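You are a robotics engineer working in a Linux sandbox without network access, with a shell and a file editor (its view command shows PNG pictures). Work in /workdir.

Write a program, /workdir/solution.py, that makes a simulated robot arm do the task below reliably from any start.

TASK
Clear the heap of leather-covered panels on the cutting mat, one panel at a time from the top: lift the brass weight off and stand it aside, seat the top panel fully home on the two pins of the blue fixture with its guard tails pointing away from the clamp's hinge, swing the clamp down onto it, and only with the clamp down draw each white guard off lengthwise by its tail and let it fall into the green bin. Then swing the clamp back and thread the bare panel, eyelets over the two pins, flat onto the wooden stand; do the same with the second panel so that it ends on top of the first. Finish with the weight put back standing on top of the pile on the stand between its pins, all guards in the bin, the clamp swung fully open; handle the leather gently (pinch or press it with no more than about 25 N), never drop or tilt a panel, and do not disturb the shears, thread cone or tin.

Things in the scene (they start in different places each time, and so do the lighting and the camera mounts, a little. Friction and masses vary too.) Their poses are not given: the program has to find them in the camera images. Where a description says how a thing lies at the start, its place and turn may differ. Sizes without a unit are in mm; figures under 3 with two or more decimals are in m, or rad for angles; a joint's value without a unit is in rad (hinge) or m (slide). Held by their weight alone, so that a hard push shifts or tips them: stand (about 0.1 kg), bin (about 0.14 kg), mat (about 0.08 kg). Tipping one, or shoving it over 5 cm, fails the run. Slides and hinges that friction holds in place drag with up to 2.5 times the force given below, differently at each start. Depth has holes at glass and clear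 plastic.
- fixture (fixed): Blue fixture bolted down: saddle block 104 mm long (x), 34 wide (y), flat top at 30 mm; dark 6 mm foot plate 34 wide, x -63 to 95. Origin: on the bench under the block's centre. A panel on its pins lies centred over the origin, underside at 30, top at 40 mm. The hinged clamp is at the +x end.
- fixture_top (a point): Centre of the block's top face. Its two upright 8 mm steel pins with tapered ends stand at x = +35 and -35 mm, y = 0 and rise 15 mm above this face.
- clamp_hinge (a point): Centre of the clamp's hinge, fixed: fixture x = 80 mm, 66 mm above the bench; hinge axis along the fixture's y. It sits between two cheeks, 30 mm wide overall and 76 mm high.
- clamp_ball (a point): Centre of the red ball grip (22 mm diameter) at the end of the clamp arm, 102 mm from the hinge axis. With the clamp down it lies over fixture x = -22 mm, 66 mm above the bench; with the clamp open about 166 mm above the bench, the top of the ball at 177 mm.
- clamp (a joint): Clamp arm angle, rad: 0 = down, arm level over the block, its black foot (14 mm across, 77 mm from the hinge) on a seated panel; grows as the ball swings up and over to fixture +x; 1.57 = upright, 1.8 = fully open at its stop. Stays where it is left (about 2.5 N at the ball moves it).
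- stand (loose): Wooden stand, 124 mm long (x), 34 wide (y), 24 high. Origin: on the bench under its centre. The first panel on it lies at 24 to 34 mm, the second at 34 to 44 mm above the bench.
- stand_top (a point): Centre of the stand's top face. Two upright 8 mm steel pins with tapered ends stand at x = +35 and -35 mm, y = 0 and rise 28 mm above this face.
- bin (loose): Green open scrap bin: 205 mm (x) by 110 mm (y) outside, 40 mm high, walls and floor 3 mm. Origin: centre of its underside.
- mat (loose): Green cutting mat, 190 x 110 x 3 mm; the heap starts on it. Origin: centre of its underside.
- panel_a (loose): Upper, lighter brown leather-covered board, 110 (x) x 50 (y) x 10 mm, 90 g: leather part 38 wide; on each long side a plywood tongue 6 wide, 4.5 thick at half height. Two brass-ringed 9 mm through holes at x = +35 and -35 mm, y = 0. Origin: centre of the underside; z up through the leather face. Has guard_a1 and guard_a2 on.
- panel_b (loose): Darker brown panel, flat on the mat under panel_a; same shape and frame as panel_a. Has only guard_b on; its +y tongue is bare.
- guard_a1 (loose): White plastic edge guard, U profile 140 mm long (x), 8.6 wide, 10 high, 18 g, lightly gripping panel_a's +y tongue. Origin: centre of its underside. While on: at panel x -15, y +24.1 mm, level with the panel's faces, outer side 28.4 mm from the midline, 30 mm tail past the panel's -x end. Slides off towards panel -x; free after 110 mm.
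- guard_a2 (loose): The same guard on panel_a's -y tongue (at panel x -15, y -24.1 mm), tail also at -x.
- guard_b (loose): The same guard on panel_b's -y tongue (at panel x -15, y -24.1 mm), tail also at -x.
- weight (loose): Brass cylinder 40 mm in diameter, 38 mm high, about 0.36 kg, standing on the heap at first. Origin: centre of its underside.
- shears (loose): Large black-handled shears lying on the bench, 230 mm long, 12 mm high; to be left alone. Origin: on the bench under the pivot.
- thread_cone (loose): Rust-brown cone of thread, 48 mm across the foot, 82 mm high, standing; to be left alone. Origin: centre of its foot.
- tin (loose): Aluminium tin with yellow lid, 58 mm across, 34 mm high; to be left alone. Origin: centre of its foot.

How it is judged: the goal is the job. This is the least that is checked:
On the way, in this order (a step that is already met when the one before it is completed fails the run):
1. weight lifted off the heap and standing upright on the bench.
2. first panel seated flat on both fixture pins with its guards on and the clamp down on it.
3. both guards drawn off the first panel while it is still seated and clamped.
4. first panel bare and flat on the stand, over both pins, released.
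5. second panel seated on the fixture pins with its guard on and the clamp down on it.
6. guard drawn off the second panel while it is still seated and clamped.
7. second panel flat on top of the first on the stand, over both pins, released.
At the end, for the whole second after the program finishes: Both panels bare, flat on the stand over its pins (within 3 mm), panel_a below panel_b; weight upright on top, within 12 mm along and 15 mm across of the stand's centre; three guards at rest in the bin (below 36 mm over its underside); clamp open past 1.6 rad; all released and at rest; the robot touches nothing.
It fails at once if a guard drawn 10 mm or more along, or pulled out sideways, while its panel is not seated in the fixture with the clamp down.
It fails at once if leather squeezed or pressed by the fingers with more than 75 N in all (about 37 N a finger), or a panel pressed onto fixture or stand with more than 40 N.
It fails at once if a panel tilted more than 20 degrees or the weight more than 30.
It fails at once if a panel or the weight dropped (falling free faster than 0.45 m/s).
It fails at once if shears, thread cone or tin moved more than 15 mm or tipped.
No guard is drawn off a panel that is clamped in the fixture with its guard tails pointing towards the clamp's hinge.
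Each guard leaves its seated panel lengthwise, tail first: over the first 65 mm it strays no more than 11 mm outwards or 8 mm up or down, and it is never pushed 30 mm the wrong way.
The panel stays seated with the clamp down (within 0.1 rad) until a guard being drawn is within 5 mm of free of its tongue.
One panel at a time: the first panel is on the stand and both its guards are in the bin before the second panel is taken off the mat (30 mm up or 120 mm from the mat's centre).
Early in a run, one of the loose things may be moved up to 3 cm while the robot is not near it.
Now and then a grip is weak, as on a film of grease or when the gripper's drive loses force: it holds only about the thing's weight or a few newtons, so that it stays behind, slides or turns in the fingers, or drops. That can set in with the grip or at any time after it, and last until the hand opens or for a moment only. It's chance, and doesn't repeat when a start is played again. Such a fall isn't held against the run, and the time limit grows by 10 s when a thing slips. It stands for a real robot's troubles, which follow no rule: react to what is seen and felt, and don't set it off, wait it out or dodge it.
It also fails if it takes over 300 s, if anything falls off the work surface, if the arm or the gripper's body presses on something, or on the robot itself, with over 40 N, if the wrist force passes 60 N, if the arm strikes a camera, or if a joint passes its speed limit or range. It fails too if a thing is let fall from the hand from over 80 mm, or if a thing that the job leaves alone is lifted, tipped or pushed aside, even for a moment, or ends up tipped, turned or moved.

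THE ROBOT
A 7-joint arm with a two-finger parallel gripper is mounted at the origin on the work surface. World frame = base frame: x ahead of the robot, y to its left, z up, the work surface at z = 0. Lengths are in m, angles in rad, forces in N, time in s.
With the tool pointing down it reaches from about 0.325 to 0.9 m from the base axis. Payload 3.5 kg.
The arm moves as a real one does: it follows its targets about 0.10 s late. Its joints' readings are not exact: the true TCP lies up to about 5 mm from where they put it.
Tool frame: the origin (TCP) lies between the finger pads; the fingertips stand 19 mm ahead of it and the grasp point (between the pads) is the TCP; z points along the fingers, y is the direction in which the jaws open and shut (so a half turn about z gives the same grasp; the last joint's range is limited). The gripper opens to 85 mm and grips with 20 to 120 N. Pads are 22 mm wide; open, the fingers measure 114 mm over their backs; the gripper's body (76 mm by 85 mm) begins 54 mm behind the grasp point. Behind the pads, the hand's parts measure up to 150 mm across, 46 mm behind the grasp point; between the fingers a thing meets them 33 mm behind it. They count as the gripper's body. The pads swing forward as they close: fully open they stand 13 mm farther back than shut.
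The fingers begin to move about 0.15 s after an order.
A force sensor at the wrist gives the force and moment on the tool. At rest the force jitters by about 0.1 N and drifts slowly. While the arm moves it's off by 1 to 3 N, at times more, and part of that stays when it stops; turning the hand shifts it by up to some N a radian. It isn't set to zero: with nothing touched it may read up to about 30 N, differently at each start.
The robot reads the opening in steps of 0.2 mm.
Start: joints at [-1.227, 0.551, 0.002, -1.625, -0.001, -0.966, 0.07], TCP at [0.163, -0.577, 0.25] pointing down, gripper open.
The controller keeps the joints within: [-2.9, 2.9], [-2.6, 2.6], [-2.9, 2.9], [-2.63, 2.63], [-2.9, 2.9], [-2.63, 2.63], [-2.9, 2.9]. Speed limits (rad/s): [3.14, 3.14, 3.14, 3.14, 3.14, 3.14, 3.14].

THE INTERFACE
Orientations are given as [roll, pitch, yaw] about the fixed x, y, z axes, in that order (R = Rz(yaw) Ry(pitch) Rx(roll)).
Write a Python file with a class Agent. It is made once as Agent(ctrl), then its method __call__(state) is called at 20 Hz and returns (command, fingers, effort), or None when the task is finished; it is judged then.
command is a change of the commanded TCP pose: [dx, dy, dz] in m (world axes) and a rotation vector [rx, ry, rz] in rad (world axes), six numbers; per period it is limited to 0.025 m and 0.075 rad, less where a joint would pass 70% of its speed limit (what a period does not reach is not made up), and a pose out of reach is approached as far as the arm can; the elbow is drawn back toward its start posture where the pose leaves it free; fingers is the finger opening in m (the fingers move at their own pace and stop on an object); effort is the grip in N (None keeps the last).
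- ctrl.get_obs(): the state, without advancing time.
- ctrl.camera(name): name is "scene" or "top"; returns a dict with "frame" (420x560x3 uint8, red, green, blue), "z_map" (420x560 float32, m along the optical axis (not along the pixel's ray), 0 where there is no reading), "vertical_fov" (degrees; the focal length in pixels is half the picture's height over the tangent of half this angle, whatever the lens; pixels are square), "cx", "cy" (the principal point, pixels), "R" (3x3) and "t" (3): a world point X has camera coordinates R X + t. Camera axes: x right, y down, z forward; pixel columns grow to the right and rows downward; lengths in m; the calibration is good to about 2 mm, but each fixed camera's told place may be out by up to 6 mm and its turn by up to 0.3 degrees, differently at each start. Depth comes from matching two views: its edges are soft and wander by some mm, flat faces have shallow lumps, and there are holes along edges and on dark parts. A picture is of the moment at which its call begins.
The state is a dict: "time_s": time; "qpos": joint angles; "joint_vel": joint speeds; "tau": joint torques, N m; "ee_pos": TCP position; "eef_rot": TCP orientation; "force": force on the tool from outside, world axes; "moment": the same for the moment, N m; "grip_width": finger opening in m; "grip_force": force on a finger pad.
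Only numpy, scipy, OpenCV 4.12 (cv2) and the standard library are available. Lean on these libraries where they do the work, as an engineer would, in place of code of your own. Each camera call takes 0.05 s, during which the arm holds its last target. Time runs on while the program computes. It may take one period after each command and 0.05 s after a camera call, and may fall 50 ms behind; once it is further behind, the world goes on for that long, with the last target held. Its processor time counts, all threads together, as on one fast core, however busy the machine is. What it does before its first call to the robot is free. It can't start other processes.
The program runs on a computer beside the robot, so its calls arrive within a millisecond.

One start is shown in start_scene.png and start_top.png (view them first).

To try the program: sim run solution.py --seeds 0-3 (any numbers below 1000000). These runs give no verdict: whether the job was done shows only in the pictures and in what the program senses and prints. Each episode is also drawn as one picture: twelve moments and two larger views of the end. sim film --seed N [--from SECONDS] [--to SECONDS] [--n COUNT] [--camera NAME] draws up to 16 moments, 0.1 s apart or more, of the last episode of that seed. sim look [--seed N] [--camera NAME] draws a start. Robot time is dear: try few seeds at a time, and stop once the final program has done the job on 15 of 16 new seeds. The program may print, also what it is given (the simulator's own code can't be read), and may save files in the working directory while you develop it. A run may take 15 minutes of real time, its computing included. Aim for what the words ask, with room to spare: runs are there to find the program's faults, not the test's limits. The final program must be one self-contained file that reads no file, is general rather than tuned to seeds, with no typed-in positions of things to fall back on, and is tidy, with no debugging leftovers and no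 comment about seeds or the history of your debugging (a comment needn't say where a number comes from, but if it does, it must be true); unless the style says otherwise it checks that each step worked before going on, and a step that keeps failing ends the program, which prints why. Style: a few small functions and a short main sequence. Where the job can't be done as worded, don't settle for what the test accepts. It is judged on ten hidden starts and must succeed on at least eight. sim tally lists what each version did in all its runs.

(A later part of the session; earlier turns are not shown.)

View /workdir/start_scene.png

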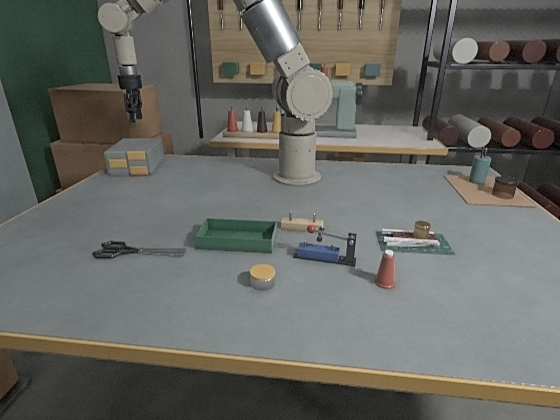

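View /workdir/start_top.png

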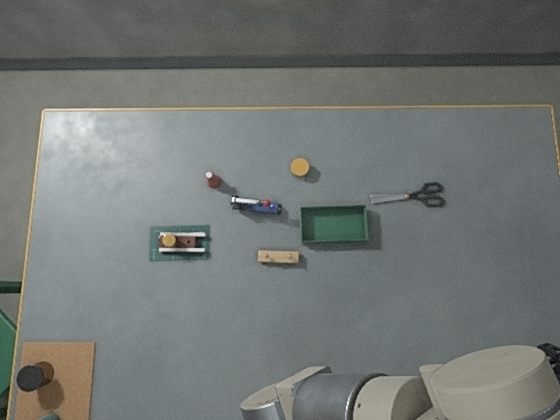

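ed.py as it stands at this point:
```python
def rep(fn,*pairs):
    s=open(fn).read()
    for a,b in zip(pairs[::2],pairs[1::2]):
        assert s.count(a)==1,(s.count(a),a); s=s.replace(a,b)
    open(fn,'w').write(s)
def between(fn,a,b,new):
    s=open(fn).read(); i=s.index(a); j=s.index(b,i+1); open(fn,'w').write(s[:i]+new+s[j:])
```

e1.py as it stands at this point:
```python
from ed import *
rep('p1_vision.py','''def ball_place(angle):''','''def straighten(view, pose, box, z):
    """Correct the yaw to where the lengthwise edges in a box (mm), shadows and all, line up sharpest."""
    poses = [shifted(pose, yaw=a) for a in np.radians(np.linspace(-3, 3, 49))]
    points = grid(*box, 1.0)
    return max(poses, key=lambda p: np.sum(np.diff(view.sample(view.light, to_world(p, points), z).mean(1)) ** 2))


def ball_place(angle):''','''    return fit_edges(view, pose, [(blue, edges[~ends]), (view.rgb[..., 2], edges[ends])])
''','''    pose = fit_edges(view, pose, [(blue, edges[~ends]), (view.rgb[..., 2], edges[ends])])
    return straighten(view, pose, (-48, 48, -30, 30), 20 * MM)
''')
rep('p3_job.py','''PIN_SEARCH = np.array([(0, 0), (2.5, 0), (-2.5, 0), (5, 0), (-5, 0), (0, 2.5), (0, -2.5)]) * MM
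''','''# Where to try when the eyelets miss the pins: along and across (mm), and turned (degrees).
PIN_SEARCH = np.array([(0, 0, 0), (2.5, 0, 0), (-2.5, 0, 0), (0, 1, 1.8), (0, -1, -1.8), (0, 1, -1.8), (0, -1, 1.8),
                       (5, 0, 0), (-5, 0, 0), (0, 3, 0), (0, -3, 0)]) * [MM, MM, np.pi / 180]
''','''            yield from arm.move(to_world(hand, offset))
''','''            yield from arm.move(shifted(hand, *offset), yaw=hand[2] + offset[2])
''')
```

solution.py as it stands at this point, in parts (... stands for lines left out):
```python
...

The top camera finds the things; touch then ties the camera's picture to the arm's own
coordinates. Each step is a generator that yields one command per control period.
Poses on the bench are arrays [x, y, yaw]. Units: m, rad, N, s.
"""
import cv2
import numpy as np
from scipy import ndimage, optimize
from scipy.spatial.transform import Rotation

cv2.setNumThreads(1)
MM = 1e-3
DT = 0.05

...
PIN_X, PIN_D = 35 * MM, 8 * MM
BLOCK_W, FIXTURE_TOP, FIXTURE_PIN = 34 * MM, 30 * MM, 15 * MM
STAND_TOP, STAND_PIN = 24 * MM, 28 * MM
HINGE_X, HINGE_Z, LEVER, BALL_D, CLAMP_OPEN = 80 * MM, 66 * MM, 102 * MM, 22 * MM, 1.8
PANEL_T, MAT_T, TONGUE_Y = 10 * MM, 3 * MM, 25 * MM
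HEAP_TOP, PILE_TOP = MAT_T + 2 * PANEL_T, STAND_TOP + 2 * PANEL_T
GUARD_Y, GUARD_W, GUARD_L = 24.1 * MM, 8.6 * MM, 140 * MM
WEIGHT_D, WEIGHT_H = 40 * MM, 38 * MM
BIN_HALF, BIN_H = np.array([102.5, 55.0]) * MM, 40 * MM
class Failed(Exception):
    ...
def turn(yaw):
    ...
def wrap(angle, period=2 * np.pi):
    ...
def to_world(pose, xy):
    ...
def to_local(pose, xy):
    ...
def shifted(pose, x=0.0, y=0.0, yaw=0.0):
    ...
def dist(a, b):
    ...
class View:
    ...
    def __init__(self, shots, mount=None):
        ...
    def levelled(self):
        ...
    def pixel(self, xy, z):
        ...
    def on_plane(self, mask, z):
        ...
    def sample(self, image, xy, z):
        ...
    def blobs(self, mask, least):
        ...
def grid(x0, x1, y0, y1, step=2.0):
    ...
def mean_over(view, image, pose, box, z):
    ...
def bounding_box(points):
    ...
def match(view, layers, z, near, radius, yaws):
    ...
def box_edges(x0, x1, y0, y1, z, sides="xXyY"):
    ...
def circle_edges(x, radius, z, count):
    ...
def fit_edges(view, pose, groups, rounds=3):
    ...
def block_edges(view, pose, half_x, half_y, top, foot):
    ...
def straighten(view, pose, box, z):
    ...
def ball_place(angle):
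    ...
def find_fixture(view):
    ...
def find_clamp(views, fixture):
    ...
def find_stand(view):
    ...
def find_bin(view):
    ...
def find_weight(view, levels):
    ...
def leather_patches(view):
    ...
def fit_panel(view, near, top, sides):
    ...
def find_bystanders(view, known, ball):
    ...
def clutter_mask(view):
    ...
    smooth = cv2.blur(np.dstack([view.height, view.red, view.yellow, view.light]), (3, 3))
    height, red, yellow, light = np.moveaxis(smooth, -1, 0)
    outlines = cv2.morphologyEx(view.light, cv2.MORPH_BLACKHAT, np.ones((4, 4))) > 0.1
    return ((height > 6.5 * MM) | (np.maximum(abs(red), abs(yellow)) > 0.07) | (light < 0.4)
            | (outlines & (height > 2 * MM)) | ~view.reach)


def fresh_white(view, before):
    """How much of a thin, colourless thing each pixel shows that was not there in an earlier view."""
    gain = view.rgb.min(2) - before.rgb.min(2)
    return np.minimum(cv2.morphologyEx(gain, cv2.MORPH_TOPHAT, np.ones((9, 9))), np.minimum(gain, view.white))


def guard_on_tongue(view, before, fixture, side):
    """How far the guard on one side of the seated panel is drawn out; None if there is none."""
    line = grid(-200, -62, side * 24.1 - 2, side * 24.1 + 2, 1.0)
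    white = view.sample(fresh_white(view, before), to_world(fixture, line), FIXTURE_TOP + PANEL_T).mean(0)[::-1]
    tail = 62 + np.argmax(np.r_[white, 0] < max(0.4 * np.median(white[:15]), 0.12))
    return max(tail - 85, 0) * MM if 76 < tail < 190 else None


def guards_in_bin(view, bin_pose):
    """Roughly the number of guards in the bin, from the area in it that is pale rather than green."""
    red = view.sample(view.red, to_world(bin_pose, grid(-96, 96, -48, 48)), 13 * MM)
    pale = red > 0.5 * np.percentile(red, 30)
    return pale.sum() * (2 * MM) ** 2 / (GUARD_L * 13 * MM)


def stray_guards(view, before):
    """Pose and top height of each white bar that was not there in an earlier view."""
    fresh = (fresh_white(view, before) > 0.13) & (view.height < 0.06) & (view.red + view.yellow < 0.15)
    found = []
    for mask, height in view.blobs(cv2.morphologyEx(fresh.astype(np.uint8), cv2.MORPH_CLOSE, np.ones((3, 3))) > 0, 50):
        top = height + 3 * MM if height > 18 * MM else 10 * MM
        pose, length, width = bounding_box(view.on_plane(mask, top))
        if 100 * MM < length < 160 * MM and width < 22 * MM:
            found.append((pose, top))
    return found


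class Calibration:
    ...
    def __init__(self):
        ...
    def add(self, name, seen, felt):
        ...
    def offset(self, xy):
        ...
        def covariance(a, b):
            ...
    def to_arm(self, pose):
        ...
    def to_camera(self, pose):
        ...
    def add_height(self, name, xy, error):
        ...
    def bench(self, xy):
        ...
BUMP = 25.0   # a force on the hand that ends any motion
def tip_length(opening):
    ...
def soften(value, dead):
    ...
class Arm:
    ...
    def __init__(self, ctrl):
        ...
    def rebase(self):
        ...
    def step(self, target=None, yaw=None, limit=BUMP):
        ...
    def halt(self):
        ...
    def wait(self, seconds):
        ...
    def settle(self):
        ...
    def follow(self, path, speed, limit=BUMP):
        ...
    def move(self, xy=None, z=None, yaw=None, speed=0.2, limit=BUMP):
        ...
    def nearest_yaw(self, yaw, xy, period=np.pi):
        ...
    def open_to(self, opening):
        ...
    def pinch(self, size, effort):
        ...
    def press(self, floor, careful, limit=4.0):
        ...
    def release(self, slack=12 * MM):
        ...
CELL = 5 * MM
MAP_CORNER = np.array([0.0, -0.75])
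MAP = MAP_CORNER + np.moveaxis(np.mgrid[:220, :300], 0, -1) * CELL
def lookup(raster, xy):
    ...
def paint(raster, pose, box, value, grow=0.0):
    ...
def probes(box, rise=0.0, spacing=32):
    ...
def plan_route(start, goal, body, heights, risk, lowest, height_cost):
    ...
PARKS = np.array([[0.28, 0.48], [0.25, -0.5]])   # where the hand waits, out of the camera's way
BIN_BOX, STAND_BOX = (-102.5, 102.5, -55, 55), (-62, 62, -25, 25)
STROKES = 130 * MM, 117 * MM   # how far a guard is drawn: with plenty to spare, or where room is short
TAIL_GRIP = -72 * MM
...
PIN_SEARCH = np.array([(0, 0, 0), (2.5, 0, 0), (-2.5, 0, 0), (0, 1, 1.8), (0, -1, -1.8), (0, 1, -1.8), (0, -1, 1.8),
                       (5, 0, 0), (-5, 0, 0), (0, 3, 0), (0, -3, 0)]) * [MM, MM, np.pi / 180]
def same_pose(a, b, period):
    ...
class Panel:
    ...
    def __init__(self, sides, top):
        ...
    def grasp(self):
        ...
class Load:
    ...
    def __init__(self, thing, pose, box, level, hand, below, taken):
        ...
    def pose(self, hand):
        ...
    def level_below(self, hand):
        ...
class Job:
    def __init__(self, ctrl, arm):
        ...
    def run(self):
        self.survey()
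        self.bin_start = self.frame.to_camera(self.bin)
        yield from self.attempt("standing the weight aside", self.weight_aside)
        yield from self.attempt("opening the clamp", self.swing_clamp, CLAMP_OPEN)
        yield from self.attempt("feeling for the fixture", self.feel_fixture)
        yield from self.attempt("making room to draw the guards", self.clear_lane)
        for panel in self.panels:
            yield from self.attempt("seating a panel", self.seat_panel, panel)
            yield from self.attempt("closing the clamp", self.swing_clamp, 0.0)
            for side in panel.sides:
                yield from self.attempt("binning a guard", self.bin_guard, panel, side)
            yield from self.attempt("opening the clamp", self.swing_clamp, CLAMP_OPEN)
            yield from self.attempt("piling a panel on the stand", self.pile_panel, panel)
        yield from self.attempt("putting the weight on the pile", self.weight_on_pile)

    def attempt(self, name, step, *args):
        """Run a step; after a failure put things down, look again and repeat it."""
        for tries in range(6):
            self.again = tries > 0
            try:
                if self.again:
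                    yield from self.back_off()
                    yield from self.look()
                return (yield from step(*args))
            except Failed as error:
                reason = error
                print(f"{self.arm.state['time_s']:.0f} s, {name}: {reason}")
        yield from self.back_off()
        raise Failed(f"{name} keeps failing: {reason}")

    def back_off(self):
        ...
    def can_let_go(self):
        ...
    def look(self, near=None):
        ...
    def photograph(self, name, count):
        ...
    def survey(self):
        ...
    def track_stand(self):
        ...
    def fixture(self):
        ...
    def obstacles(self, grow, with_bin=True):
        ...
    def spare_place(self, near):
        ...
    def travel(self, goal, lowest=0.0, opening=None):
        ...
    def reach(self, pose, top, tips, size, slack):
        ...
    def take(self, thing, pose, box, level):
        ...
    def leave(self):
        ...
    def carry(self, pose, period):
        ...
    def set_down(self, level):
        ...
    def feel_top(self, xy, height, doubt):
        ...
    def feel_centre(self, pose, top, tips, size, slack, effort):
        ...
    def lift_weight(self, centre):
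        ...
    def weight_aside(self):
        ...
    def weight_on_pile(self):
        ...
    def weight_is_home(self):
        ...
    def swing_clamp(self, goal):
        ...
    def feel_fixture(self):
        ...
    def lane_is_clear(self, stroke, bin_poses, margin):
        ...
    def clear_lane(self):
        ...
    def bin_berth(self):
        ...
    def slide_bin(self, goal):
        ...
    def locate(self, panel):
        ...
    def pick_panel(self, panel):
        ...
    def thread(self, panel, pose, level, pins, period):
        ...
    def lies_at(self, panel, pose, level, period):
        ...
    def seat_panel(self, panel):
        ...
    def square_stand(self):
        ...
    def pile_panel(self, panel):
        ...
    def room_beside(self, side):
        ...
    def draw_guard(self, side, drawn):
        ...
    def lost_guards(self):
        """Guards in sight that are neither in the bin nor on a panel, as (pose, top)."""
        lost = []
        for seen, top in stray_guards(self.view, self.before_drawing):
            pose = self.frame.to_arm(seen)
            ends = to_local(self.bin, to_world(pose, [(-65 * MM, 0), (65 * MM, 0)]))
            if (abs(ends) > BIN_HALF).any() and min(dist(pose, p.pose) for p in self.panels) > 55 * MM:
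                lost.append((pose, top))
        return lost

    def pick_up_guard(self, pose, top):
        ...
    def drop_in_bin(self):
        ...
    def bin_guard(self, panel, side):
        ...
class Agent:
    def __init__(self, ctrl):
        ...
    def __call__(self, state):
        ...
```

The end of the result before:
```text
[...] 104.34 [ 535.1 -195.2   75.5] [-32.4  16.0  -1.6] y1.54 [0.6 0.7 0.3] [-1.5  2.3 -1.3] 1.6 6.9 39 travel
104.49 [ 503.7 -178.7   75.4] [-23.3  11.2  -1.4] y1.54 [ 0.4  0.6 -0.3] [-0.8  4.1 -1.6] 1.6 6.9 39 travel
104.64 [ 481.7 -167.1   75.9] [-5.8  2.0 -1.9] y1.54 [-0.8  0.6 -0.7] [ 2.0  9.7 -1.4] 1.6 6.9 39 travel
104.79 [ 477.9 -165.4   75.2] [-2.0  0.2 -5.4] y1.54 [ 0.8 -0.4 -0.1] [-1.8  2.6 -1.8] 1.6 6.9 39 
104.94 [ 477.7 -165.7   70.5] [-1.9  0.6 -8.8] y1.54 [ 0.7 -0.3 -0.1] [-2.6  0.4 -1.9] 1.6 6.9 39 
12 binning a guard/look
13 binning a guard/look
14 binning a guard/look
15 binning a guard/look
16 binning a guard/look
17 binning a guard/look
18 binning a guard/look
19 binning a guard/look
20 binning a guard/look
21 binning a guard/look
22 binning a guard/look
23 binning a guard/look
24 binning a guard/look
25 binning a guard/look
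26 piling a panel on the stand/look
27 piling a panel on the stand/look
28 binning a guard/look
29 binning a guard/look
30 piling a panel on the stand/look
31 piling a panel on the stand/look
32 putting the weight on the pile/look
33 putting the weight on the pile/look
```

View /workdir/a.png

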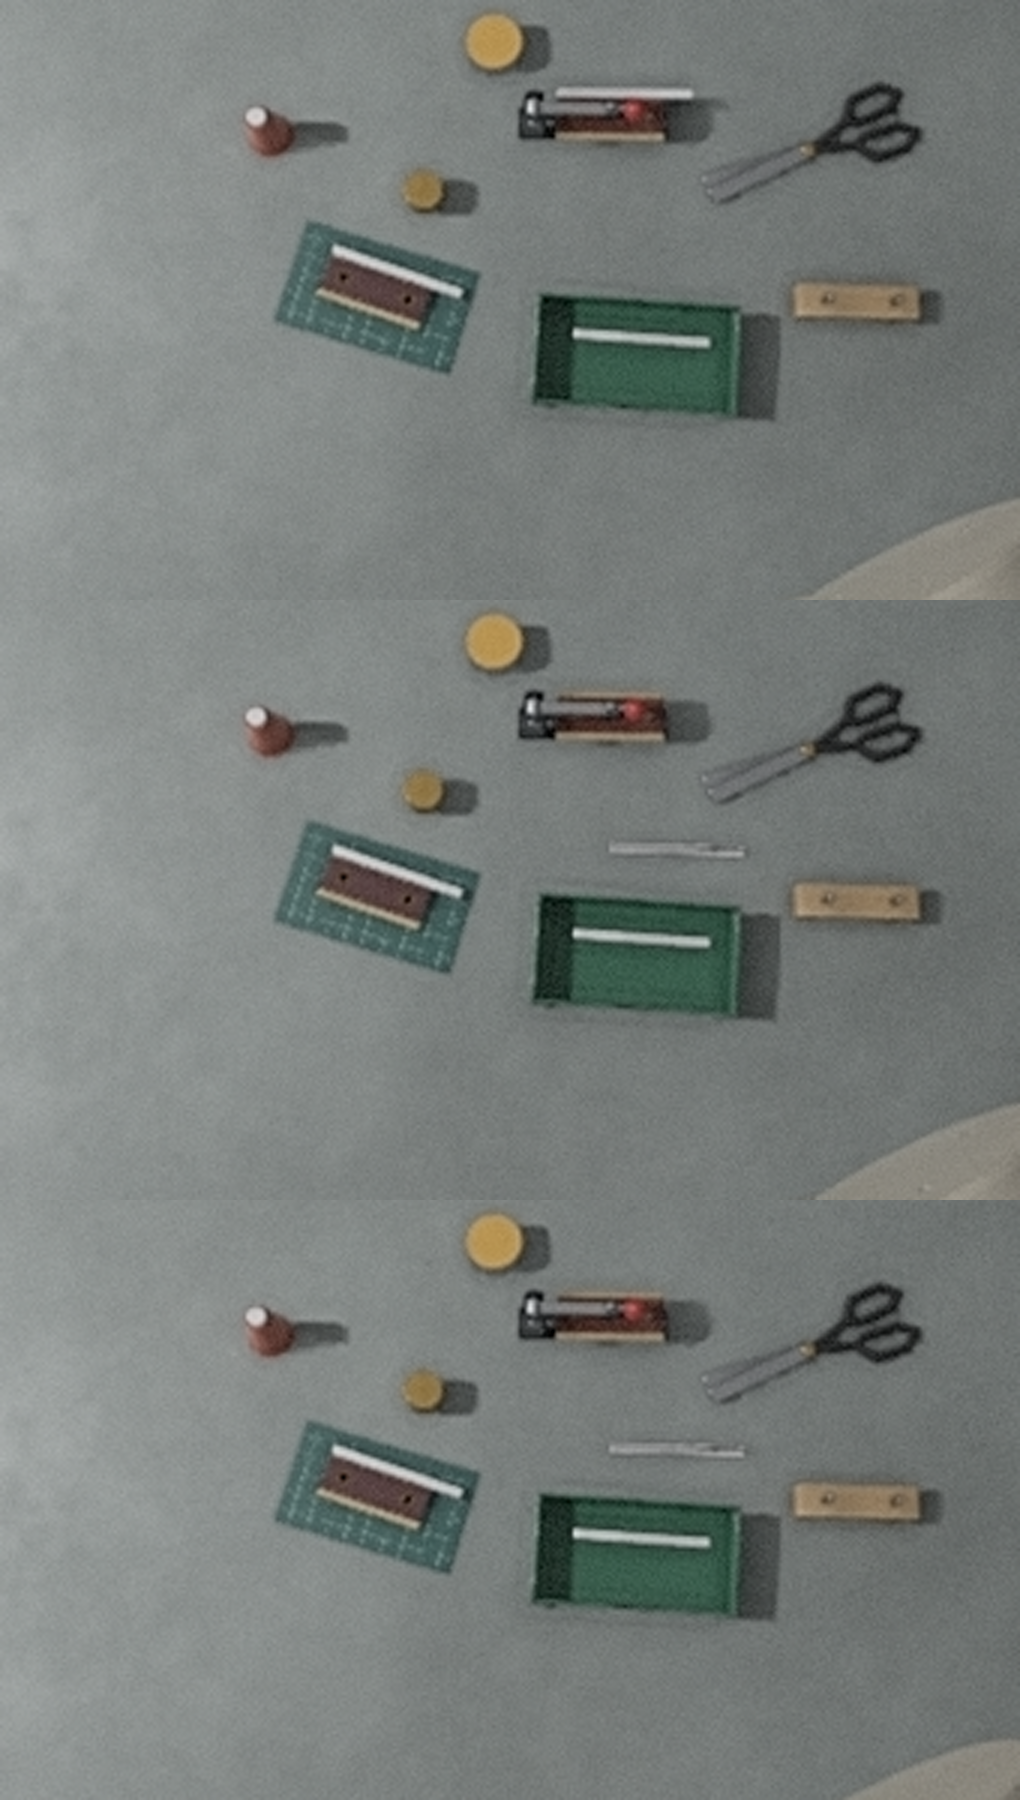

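```bash
cd /workdir && cat > t15.py <<'E'
from solution import *
import pickle,glob
def stray2(view,before,show=None):
    change=abs(view.rgb.min(2)-before.rgb.min(2))
    change=cv2.morphologyEx(cv2.blur(change,(3,3)),cv2.MORPH_TOPHAT,np.ones((9,9)))
    fresh=(change>0.06)&(view.height<0.06)&(view.red+view.yellow<0.15)
    if show is not None: show.append(np.hstack([np.clip(change*1000,0,255),fresh*255])[130:330].astype(np.uint8))
    found=[]
    for mask,height in view.blobs(fresh,50):
        top = height + 3 * MM if height > 18 * MM else 10 * MM
        pose, length, width = bounding_box(view.on_plane(mask, top))
        if 100*MM<length<160*MM and width<22*MM and np.percentile(view.white[mask],80)>0.15: found.append((pose,top,length,width))
    return found
im=[]
for fn in sorted(glob.glob('data/run*.pkl')):
    log,views=pickle.load(open(fn,'rb')); print(fn)
    for i,(s,t) in enumerate(views[::2]):
        if t.startswith(('feeling','making')): b=View(s); f=find_fixture(b)
        if t.startswith('piling'): b=View(s)
        if t.startswith('binning'):
            v=View(s); B=find_bin(v)
            fm=lambda L:[((to_local(f,p[0][:2])/MM).round().tolist(),(np.array(p[1:])/MM).round().tolist()) for p in L if (abs(to_local(B,p[0][:2]))>BIN_HALF).any()]
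            print('   ',2*i,fm(stray_guards(v,b)),fm(stray2(v,b,im if (fn,2*i) in(('data/run305.pkl',18),('data/run305.pkl',20),('data/run6.pkl',8)) else None)))
cv2.imwrite('a.png',np.vstack(im))
E
python3 t15.py
```

View /workdir/a.png

```text
data/run0.pkl
    8 [([207.0, 226.0], [10.0])] []
    10 [([208.0, 226.0], [10.0])] []
    14 [] []
data/run1.pkl
    8 [] []
    10 [] []
    20 [] []
data/run110.pkl
    8 [] []
    10 [] []
    14 [] []
    16 [] []
    18 [] []
    20 [] []
    22 [] []
    24 [] []
data/run118.pkl
data/run124.pkl
    8 [([-280.0, 122.0], [10.0])] [([-279.0, 121.0], [10.0, 109.0, 19.0])]
    10 [([-295.0, 125.0], [10.0])] [([-295.0, 125.0], [10.0, 143.0, 18.0])]
    12 [([-295.0, 125.0], [10.0])] [([-295.0, 124.0], [10.0, 143.0, 18.0])]
    14 [([-295.0, 125.0], [10.0])] [([-295.0, 126.0], [10.0, 143.0, 21.0])]
    16 [([-295.0, 125.0], [10.0])] [([-295.0, 125.0], [10.0, 143.0, 18.0])]
data/run14.pkl
    10 [([-16.0, 24.0], [34.0])] [([-15.0, -23.0], [40.0, 140.0, 16.0])]
    12 [] [([-15.0, -22.0], [40.0, 140.0, 20.0])]
    14 [([-15.0, -24.0], [40.0])] [([-15.0, -23.0], [40.0, 140.0, 18.0])]
    16 [] []
    20 [] []
data/run181.pkl
    10 [([199.0, 35.0], [10.0])] []
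    12 [([-15.0, -21.0], [39.0]), ([197.0, 32.0], [10.0])] []
    14 [([199.0, 35.0], [10.0])] []
    16 [([199.0, 35.0], [10.0])] []
    20 [] []
data/run2.pkl
    8 [] []
    10 [] []
    28 [] []
data/run3.pkl
    8 [] []
    10 [] []
    14 [] []
data/run30.pkl
    12 [([252.0, 125.0], [10.0])] [([-18.0, -26.0], [36.0, 142.0, 19.0])]
    14 [([241.0, 53.0], [10.0])] []
    18 [] []
data/run300.pkl
    8 [] []
    10 [] []
    14 [] []
data/run301.pkl
    8 [([326.0, -73.0], [10.0])] []
    10 [([326.0, -73.0], [10.0])] []
    14 [] []
data/run302.pkl
    8 [([333.0, 204.0], [10.0])] []
    10 [([333.0, 205.0], [10.0])] []
    14 [] []
data/run303.pkl
    10 [] []
    12 [([353.0, 202.0], [10.0])] []
    16 [] []
data/run304.pkl
    8 [([257.0, 242.0], [10.0])] []
    10 [([257.0, 242.0], [10.0])] []
    14 [] []
data/run305.pkl
    8 [([-15.0, 24.0], [37.0])] []
    10 [([-18.0, 23.0], [34.0])] []
    12 [([-84.0, 21.0], [27.0])] []
    14 [([-84.0, 21.0], [28.0])] []
    16 [] []
    18 [] []
    20 [] []
    22 [([-71.0, 134.0], [10.0])] []
    24 [] []
    28 [] []
data/run32.pkl
    10 [([-15.0, -24.0], [40.0])] []
    12 [] []
    16 [] []
data/run41.pkl
    14 [([-13.0, -18.0], [42.0])] []
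    16 [] []
data/run6.pkl
    8 [([223.0, 163.0], [10.0])] [([1.0, 24.0], [23.0, 113.0, 8.0])]
    10 [([223.0, 163.0], [10.0])] [([-27.0, -20.0], [43.0, 120.0, 19.0]), ([1.0, 24.0], [23.0, 112.0, 8.0])]
    12 [([223.0, 163.0], [10.0])] [([-27.0, -21.0], [41.0, 121.0, 17.0]), ([1.0, 25.0], [27.0, 112.0, 8.0])]
    14 [([223.0, 163.0], [10.0])] [([-27.0, -21.0], [41.0, 121.0, 17.0])]
    16 [([223.0, 163.0], [10.0])] [([1.0, 25.0], [26.0, 112.0, 8.0])]
data/run70.pkl
```

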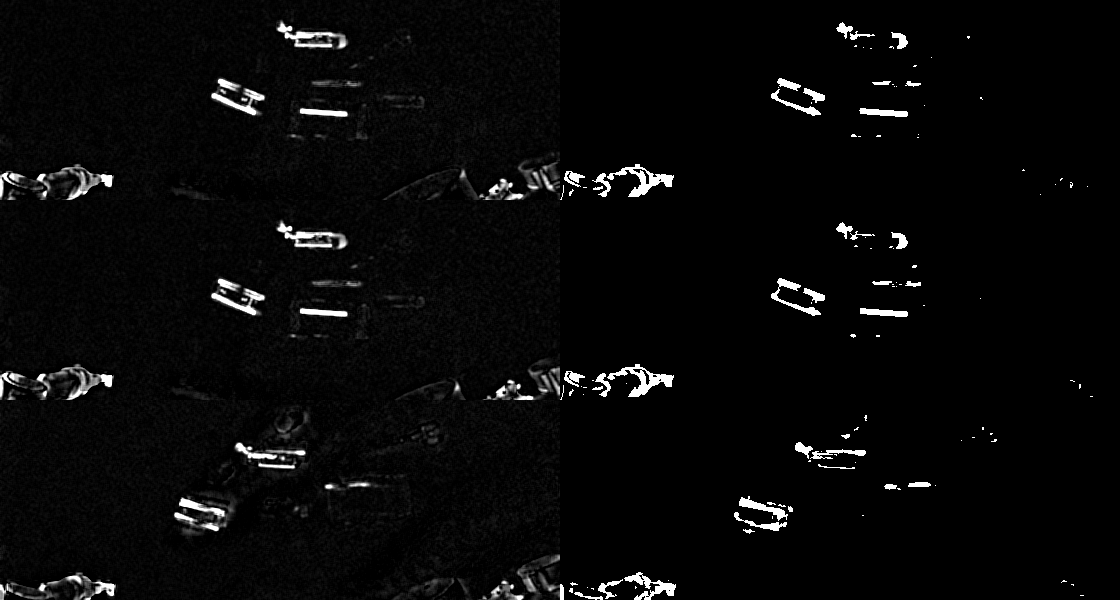

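```bash
cd /workdir && cat > t15.py <<'E'
from solution import *
import pickle,glob
def stray2(view,before,th,show=None):
    gain=view.rgb.min(2)-before.rgb.min(2)
    ridge=cv2.morphologyEx(gain,cv2.MORPH_TOPHAT,np.ones((7,7)))
    change=cv2.GaussianBlur(abs(gain-cv2.medianBlur(cv2.medianBlur(gain,5),5)*0-cv2.blur(gain,(21,21))),(0,0),1.0)
    change=cv2.GaussianBlur(np.minimum(ridge,view.white),(0,0),1.0)
    fresh=(change>th)&(view.height<0.06)&(view.red+view.yellow<0.15)
    if show is not None: show.append(np.hstack([np.clip(change*1000,0,255),fresh*255])[130:330].astype(np.uint8))
    found=[]
    for mask,height in view.blobs(fresh,50):
        top = height + 3 * MM if height > 18 * MM else 10 * MM
        pose, length, width = bounding_box(view.on_plane(mask, top))
        if 100*MM<length<160*MM and width<22*MM: found.append((pose,top,length,width))
    return found
im=[]
for fn in sorted(glob.glob('data/run*.pkl')):
    log,views=pickle.load(open(fn,'rb')); print(fn)
    for i,(s,t) in enumerate(views[::2]):
        if t.startswith(('feeling','making')): b=View(s); f=find_fixture(b)
        if t.startswith('piling'): b=View(s)
        if t.startswith('binning'):
            v=View(s); B=find_bin(v)
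            fm=lambda L:[((to_local(f,p[0][:2])/MM).round().tolist(),(np.array(p[1:])/MM).round().tolist()) for p in L if (abs(to_local(B,p[0][:2]))>BIN_HALF).any() and dist(p[0],f)>.055]
            print('   ',2*i,fm(stray2(v,b,.09,im if (fn,2*i) in(('data/run305.pkl',18),('data/run305.pkl',20),('data/run6.pkl',8),('data/run124.pkl',10)) else None)),fm(stray2(v,b,.11)))
cv2.imwrite('a.png',np.vstack(im))
E
python3 t15.py | grep -v '\[\] \[\]'
```

View /workdir/a.png

```text
data/run0.pkl
    8 [([207.0, 226.0], [10.0, 130.0, 16.0])] [([207.0, 227.0], [10.0, 127.0, 15.0])]
    10 [([207.0, 226.0], [10.0, 130.0, 16.0])] [([208.0, 227.0], [10.0, 125.0, 15.0])]
data/run1.pkl
data/run110.pkl
data/run118.pkl
data/run124.pkl
    8 [([317.0, 66.0], [10.0, 148.0, 18.0]), ([-295.0, 125.0], [10.0, 143.0, 17.0])] [([319.0, 66.0], [10.0, 145.0, 17.0]), ([-295.0, 125.0], [10.0, 143.0, 16.0])]
    10 [([317.0, 66.0], [10.0, 148.0, 18.0]), ([-295.0, 124.0], [10.0, 143.0, 17.0])] [([319.0, 66.0], [10.0, 145.0, 17.0]), ([-294.0, 125.0], [10.0, 140.0, 15.0])]
    12 [([319.0, 66.0], [10.0, 145.0, 18.0]), ([-295.0, 124.0], [10.0, 143.0, 17.0])] [([319.0, 66.0], [10.0, 145.0, 17.0]), ([-294.0, 125.0], [10.0, 140.0, 15.0])]
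    14 [([319.0, 66.0], [10.0, 145.0, 18.0]), ([-295.0, 124.0], [10.0, 143.0, 17.0])] [([319.0, 66.0], [10.0, 145.0, 17.0]), ([-294.0, 125.0], [10.0, 140.0, 15.0])]
    16 [([319.0, 66.0], [10.0, 145.0, 18.0]), ([-295.0, 124.0], [10.0, 143.0, 17.0])] [([319.0, 66.0], [10.0, 145.0, 17.0]), ([-294.0, 125.0], [10.0, 140.0, 15.0])]
data/run14.pkl
    14 [([198.0, 75.0], [10.0, 100.0, 15.0])] []
data/run181.pkl
    10 [] [([196.0, 32.0], [10.0, 144.0, 20.0])]
    12 [([197.0, 32.0], [10.0, 147.0, 21.0])] [([197.0, 32.0], [10.0, 146.0, 19.0])]
    14 [([197.0, 32.0], [10.0, 146.0, 21.0])] [([198.0, 34.0], [10.0, 146.0, 18.0])]
    16 [([197.0, 32.0], [10.0, 146.0, 22.0])] [([197.0, 34.0], [10.0, 144.0, 18.0])]
data/run2.pkl
data/run3.pkl
    8 [] [([234.0, 234.0], [10.0, 139.0, 17.0])]
    10 [] [([234.0, 234.0], [10.0, 139.0, 18.0])]
data/run30.pkl
    14 [([241.0, 54.0], [10.0, 103.0, 15.0])] [([242.0, 55.0], [10.0, 100.0, 13.0])]
data/run300.pkl
data/run301.pkl
    8 [([329.0, -75.0], [10.0, 139.0, 19.0]), ([351.0, -31.0], [10.0, 120.0, 9.0])] [([331.0, -74.0], [10.0, 136.0, 16.0])]
    10 [([329.0, -75.0], [10.0, 139.0, 19.0]), ([353.0, -31.0], [10.0, 116.0, 9.0])] [([331.0, -74.0], [10.0, 136.0, 16.0])]
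data/run302.pkl
    8 [([333.0, 204.0], [10.0, 121.0, 15.0])] [([333.0, 204.0], [10.0, 115.0, 14.0])]
    10 [([333.0, 204.0], [10.0, 121.0, 14.0])] [([333.0, 204.0], [10.0, 115.0, 14.0])]
data/run303.pkl
data/run304.pkl
    8 [] [([259.0, 240.0], [10.0, 143.0, 15.0])]
    10 [] [([259.0, 240.0], [10.0, 143.0, 14.0])]
data/run305.pkl
    12 [([-85.0, 22.0], [24.0, 146.0, 19.0])] [([-85.0, 22.0], [24.0, 146.0, 19.0])]
    14 [([-84.0, 22.0], [25.0, 146.0, 19.0])] [([-84.0, 22.0], [25.0, 146.0, 19.0])]
    18 [([-72.0, 135.0], [10.0, 140.0, 16.0])] [([-71.0, 136.0], [10.0, 137.0, 13.0])]
    20 [([-71.0, 135.0], [10.0, 137.0, 16.0])] [([-71.0, 136.0], [10.0, 137.0, 13.0])]
    22 [([-71.0, 135.0], [10.0, 137.0, 15.0])] [([-71.0, 136.0], [10.0, 137.0, 13.0])]
data/run32.pkl
data/run41.pkl
    14 [([308.0, 145.0], [10.0, 143.0, 16.0])] [([308.0, 145.0], [10.0, 141.0, 15.0])]
    16 [([308.0, 145.0], [10.0, 144.0, 16.0])] []
data/run6.pkl
    8 [] [([223.0, 162.0], [10.0, 147.0, 17.0])]
    10 [([223.0, 161.0], [10.0, 147.0, 18.0])] [([223.0, 162.0], [10.0, 147.0, 18.0])]
    12 [] [([223.0, 162.0], [10.0, 147.0, 17.0])]
    14 [([223.0, 162.0], [10.0, 147.0, 18.0])] [([223.0, 162.0], [10.0, 147.0, 17.0])]
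    16 [([223.0, 163.0], [10.0, 147.0, 19.0])] [([223.0, 162.0], [10.0, 147.0, 17.0])]
data/run70.pkl
```

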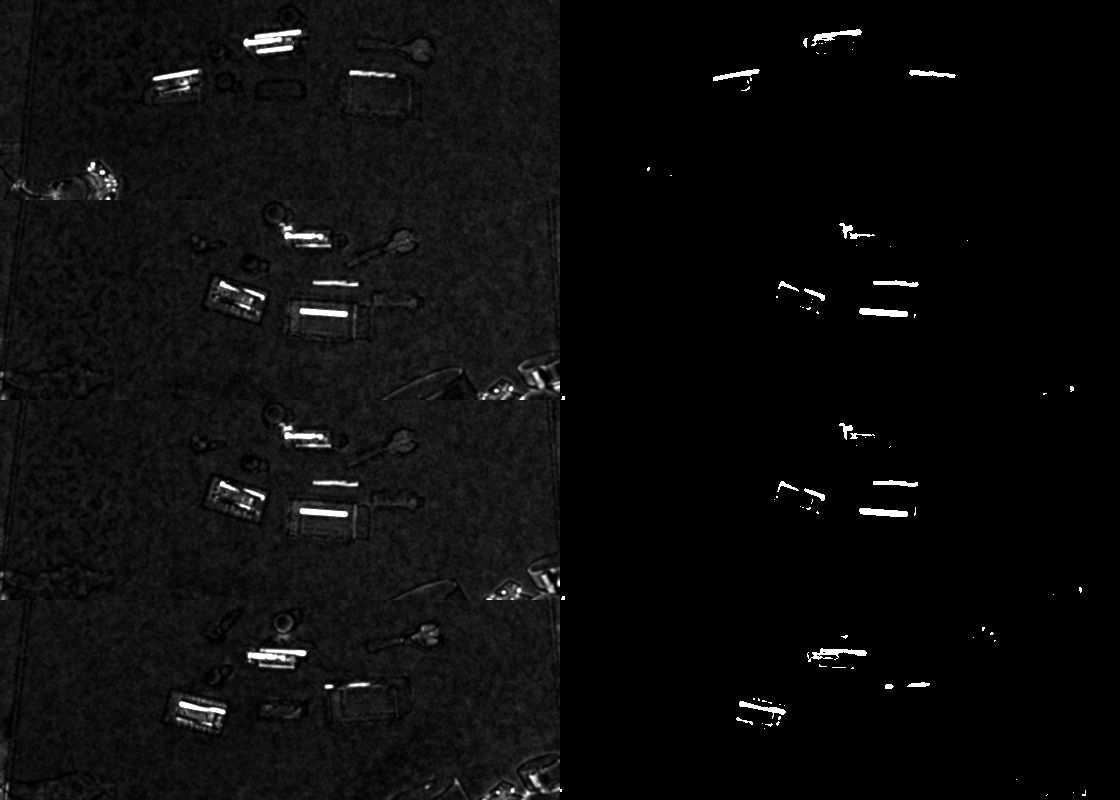

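```bash
cd /workdir && cat > e2.py <<'E'
from ed import *
between('p1_vision.py','def fresh_white(','def guards_in_bin(','''def fresh_white(view, before):
    """How much of a thin, colourless thing each pixel shows that was not there in an earlier view."""
    gain = view.rgb.min(2) - before.rgb.min(2)
    return np.minimum(cv2.morphologyEx(gain, cv2.MORPH_TOPHAT, np.ones((9, 9))), view.white)


def guard_on_tongue(view, before, fixture, side):
    """How far the guard on one side of the seated panel is drawn out; None if there is none."""
    fresh = np.minimum(fresh_white(view, before), view.rgb.min(2) - before.rgb.min(2))
    line = grid(-200, -62, side * 24.1 - 2, side * 24.1 + 2, 1.0)
    white = view.sample(fresh, to_world(fixture, line), FIXTURE_TOP + PANEL_T).mean(0)[::-1]
    tail = 62 + np.argmax(np.r_[white, 0] < max(0.4 * np.median(white[:15]), 0.12))
    return max(tail - 85, 0) * MM if 76 < tail < 190 else None


''')
rep('p1_vision.py','''    fresh = (fresh_white(view, before) > 0.13) & (view.height < 0.06) & (view.red + view.yellow < 0.15)
    found = []
    for mask, height in view.blobs(cv2.morphologyEx(fresh.astype(np.uint8), cv2.MORPH_CLOSE, np.ones((3, 3))) > 0, 50):
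''','''    fresh = cv2.GaussianBlur(fresh_white(view, before), (0, 0), 1.0) > 0.11
    found = []
    for mask, height in view.blobs(fresh & (view.height < 0.06) & (view.red + view.yellow < 0.15), 50):
''')
rep('p3_job.py','''        lost = []
        for seen, top''','''        panels = [p.pose[:2] for p in self.panels] + [self.frame.to_arm(c) for c, _ in leather_patches(self.view)]
        lost = []
        for seen, top''','''min(dist(pose, p.pose) for p in self.panels) > 55 * MM''','''dist(panels, pose).min() > 55 * MM''','for tries in range(6):','for tries in range(8):')
E
python3 e2.py; cat p1_vision.py p2_arm.py p3_job.py > solution.py; cat > t15.py <<'E'
from solution import *
import pickle,glob
for sd in (305,124,6,14,301):
    log,views=pickle.load(open(f'data/run{sd}.pkl','rb')); print(sd)
    for i,(s,t) in enumerate(views[::2]):
        if t.startswith(('feeling','making')): b=View(s); f=find_fixture(b)
        if t.startswith('piling'): b=View(s)
        if t.startswith('binning'):
            v=View(s); B=find_bin(v); P=[f[:2]]+[c for c,_ in leather_patches(v)]
            print('   ',2*i,[guard_on_tongue(v,b,f,k) for k in(1,-1)],len(P),[((to_local(f,p[:2])/MM).round().tolist(),h) for p,h in stray_guards(v,b) if (abs(to_local(B,p[:2]))>BIN_HALF).any() and dist(P,p).min()>.055])
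E
python3 t15.py; awk 'length>118{print FILENAME": "FNR": "length}' p?_*.py; python3 -m pyflakes solution.py; python3 - <<'E'
import re,collections
s=open('/workdir/solution.py').read()
c=collections.Counter(re.findall(r'[A-Za-z_]\w*',s))
print([w for w in set(re.findall(r'def (\w+)',s))|set(re.findall(r'\b[A-Z][A-Z_]+\b',s))|set(re.findall(r'self\.(\w+)',s)) if c[w]<2])
E
wc -l solution.py
```

```text
305
    8 [0.0, np.float64(0.001)] 2 []
    10 [np.float64(0.002), np.float64(0.001)] 2 []
    12 [np.float64(0.066), np.float64(0.001)] 2 [([-85.0, 22.0], np.float32(0.023875674))]
    14 [np.float64(0.066), np.float64(0.001)] 2 [([-84.0, 22.0], np.float32(0.024998382))]
    16 [None, np.float64(0.001)] 2 []
    18 [None, None] 2 [([-71.0, 136.0], 0.01)]
    20 [None, None] 2 [([-71.0, 136.0], 0.01)]
    22 [None, None] 2 [([-71.0, 136.0], 0.01)]
    24 [None, None] 2 []
    28 [None, None] 2 []
124
    8 [None, np.float64(0.0)] 3 [([-295.0, 125.0], 0.01)]
    10 [None, np.float64(0.0)] 2 [([-294.0, 125.0], 0.01)]
    12 [None, np.float64(0.0)] 2 [([-294.0, 125.0], 0.01)]
    14 [None, np.float64(0.0)] 2 [([-294.0, 125.0], 0.01)]
    16 [None, np.float64(0.0)] 2 [([-294.0, 125.0], 0.01)]
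6
    8 [None, np.float64(0.001)] 2 []
    10 [None, np.float64(0.001)] 2 []
    12 [None, np.float64(0.001)] 2 []
    14 [None, np.float64(0.001)] 2 []
    16 [None, np.float64(0.001)] 2 []
14
    10 [np.float64(0.0), np.float64(0.0)] 2 []
    12 [None, np.float64(0.0)] 2 []
    14 [None, np.float64(0.0)] 2 []
    16 [None, None] 2 []
    20 [None, None] 2 []
301
    8 [None, np.float64(0.0)] 2 []
    10 [None, None] 2 []
    14 [None, None] 2 []
p2_arm0.py: 49: 139
solution.py:9:1: 'scipy.optimize' imported but unused
['__call__', 'INTER_CUBIC', 'TCP', 'INTER_LINEAR', 'TM_CCORR']
1283 solution.py
```

```bash
cd /workdir && python3 - <<'E'
from ed import *
rep('p1_vision.py','from scipy import ndimage, optimize','from scipy import ndimage')
rep('p3_job.py','''self.weight_on_pile)

    def attempt''','''self.weight_on_pile)
        print("The job is done.")

    def attempt''')
E
cat p1_vision.py p2_arm.py p3_job.py > solution.py; python3 -m pyflakes solution.py; sim run solution.py --seeds 400-407 2>&1 | tee final1.txt
```

```text
seed 400: ran (190.59 s, 1.64 s of it while the program computed)
  peaks (forces smoothed over 0.04 s; joint_speed as a share of its limit): {'wrist_N': 16.44, 'joint_speed': 0.48}
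  printed:
    The job is done.
seed 401: ran (194.77 s, 1.62 s of it while the program computed)
  peaks (forces smoothed over 0.04 s; joint_speed as a share of its limit): {'wrist_N': 16.8, 'joint_speed': 0.48}
  printed:
    The job is done.
seed 402: ran (193.92 s, 1.62 s of it while the program computed)
  peaks (forces smoothed over 0.04 s; joint_speed as a share of its limit): {'wrist_N': 16.7, 'joint_speed': 0.4}
  printed:
    The job is done.
seed 403: ran (193.72 s, 1.62 s of it while the program computed)
  peaks (forces smoothed over 0.04 s; joint_speed as a share of its limit): {'wrist_N': 17.39, 'joint_speed': 0.45}
  printed:
    The job is done.
seed 404: ran (191.08 s, 1.58 s of it while the program computed)
  peaks (forces smoothed over 0.04 s; joint_speed as a share of its limit): {'wrist_N': 17.6, 'joint_speed': 0.41}
  printed:
    The job is done.
seed 405: ran (214.19 s, 1.59 s of it while the program computed)
  peaks (forces smoothed over 0.04 s; joint_speed as a share of its limit): {'wrist_N': 17.18, 'joint_speed': 0.41}
  printed:
    18 s, standing the weight aside: the weight stayed behind
    The job is done.
seed 406: ran (205.16 s, 2.11 s of it while the program computed)
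  peaks (forces smoothed over 0.04 s; joint_speed as a share of its limit): {'wrist_N': 17.04, 'joint_speed': 0.44}
  printed:
    169 s, piling a panel on the stand: the grip went weak
    The job is done.
seed 407: ran (206.7 s, 2.1 s of it while the program computed)
  peaks (forces smoothed over 0.04 s; joint_speed as a share of its limit): {'wrist_N': 16.52, 'joint_speed': 0.45}
  printed:
    172 s, piling a panel on the stand: the grip went weak
    172 s, piling a panel on the stand: it slipped out of the fingers
    The job is done.
seed 400 drawn, picture: /workdir/pics/film_61_400.png
seed 401 drawn, picture: /workdir/pics/film_61_401.png
seed 402 drawn, picture: /workdir/pics/film_61_402.png
seed 403 drawn, picture: /workdir/pics/film_61_403.png
seed 404 drawn, picture: /workdir/pics/film_61_404.png
seed 405 drawn, picture: /workdir/pics/film_61_405.png
seed 406 drawn, picture: /workdir/pics/film_61_406.png
seed 407 drawn, picture: /workdir/pics/film_61_407.png
8 run
```

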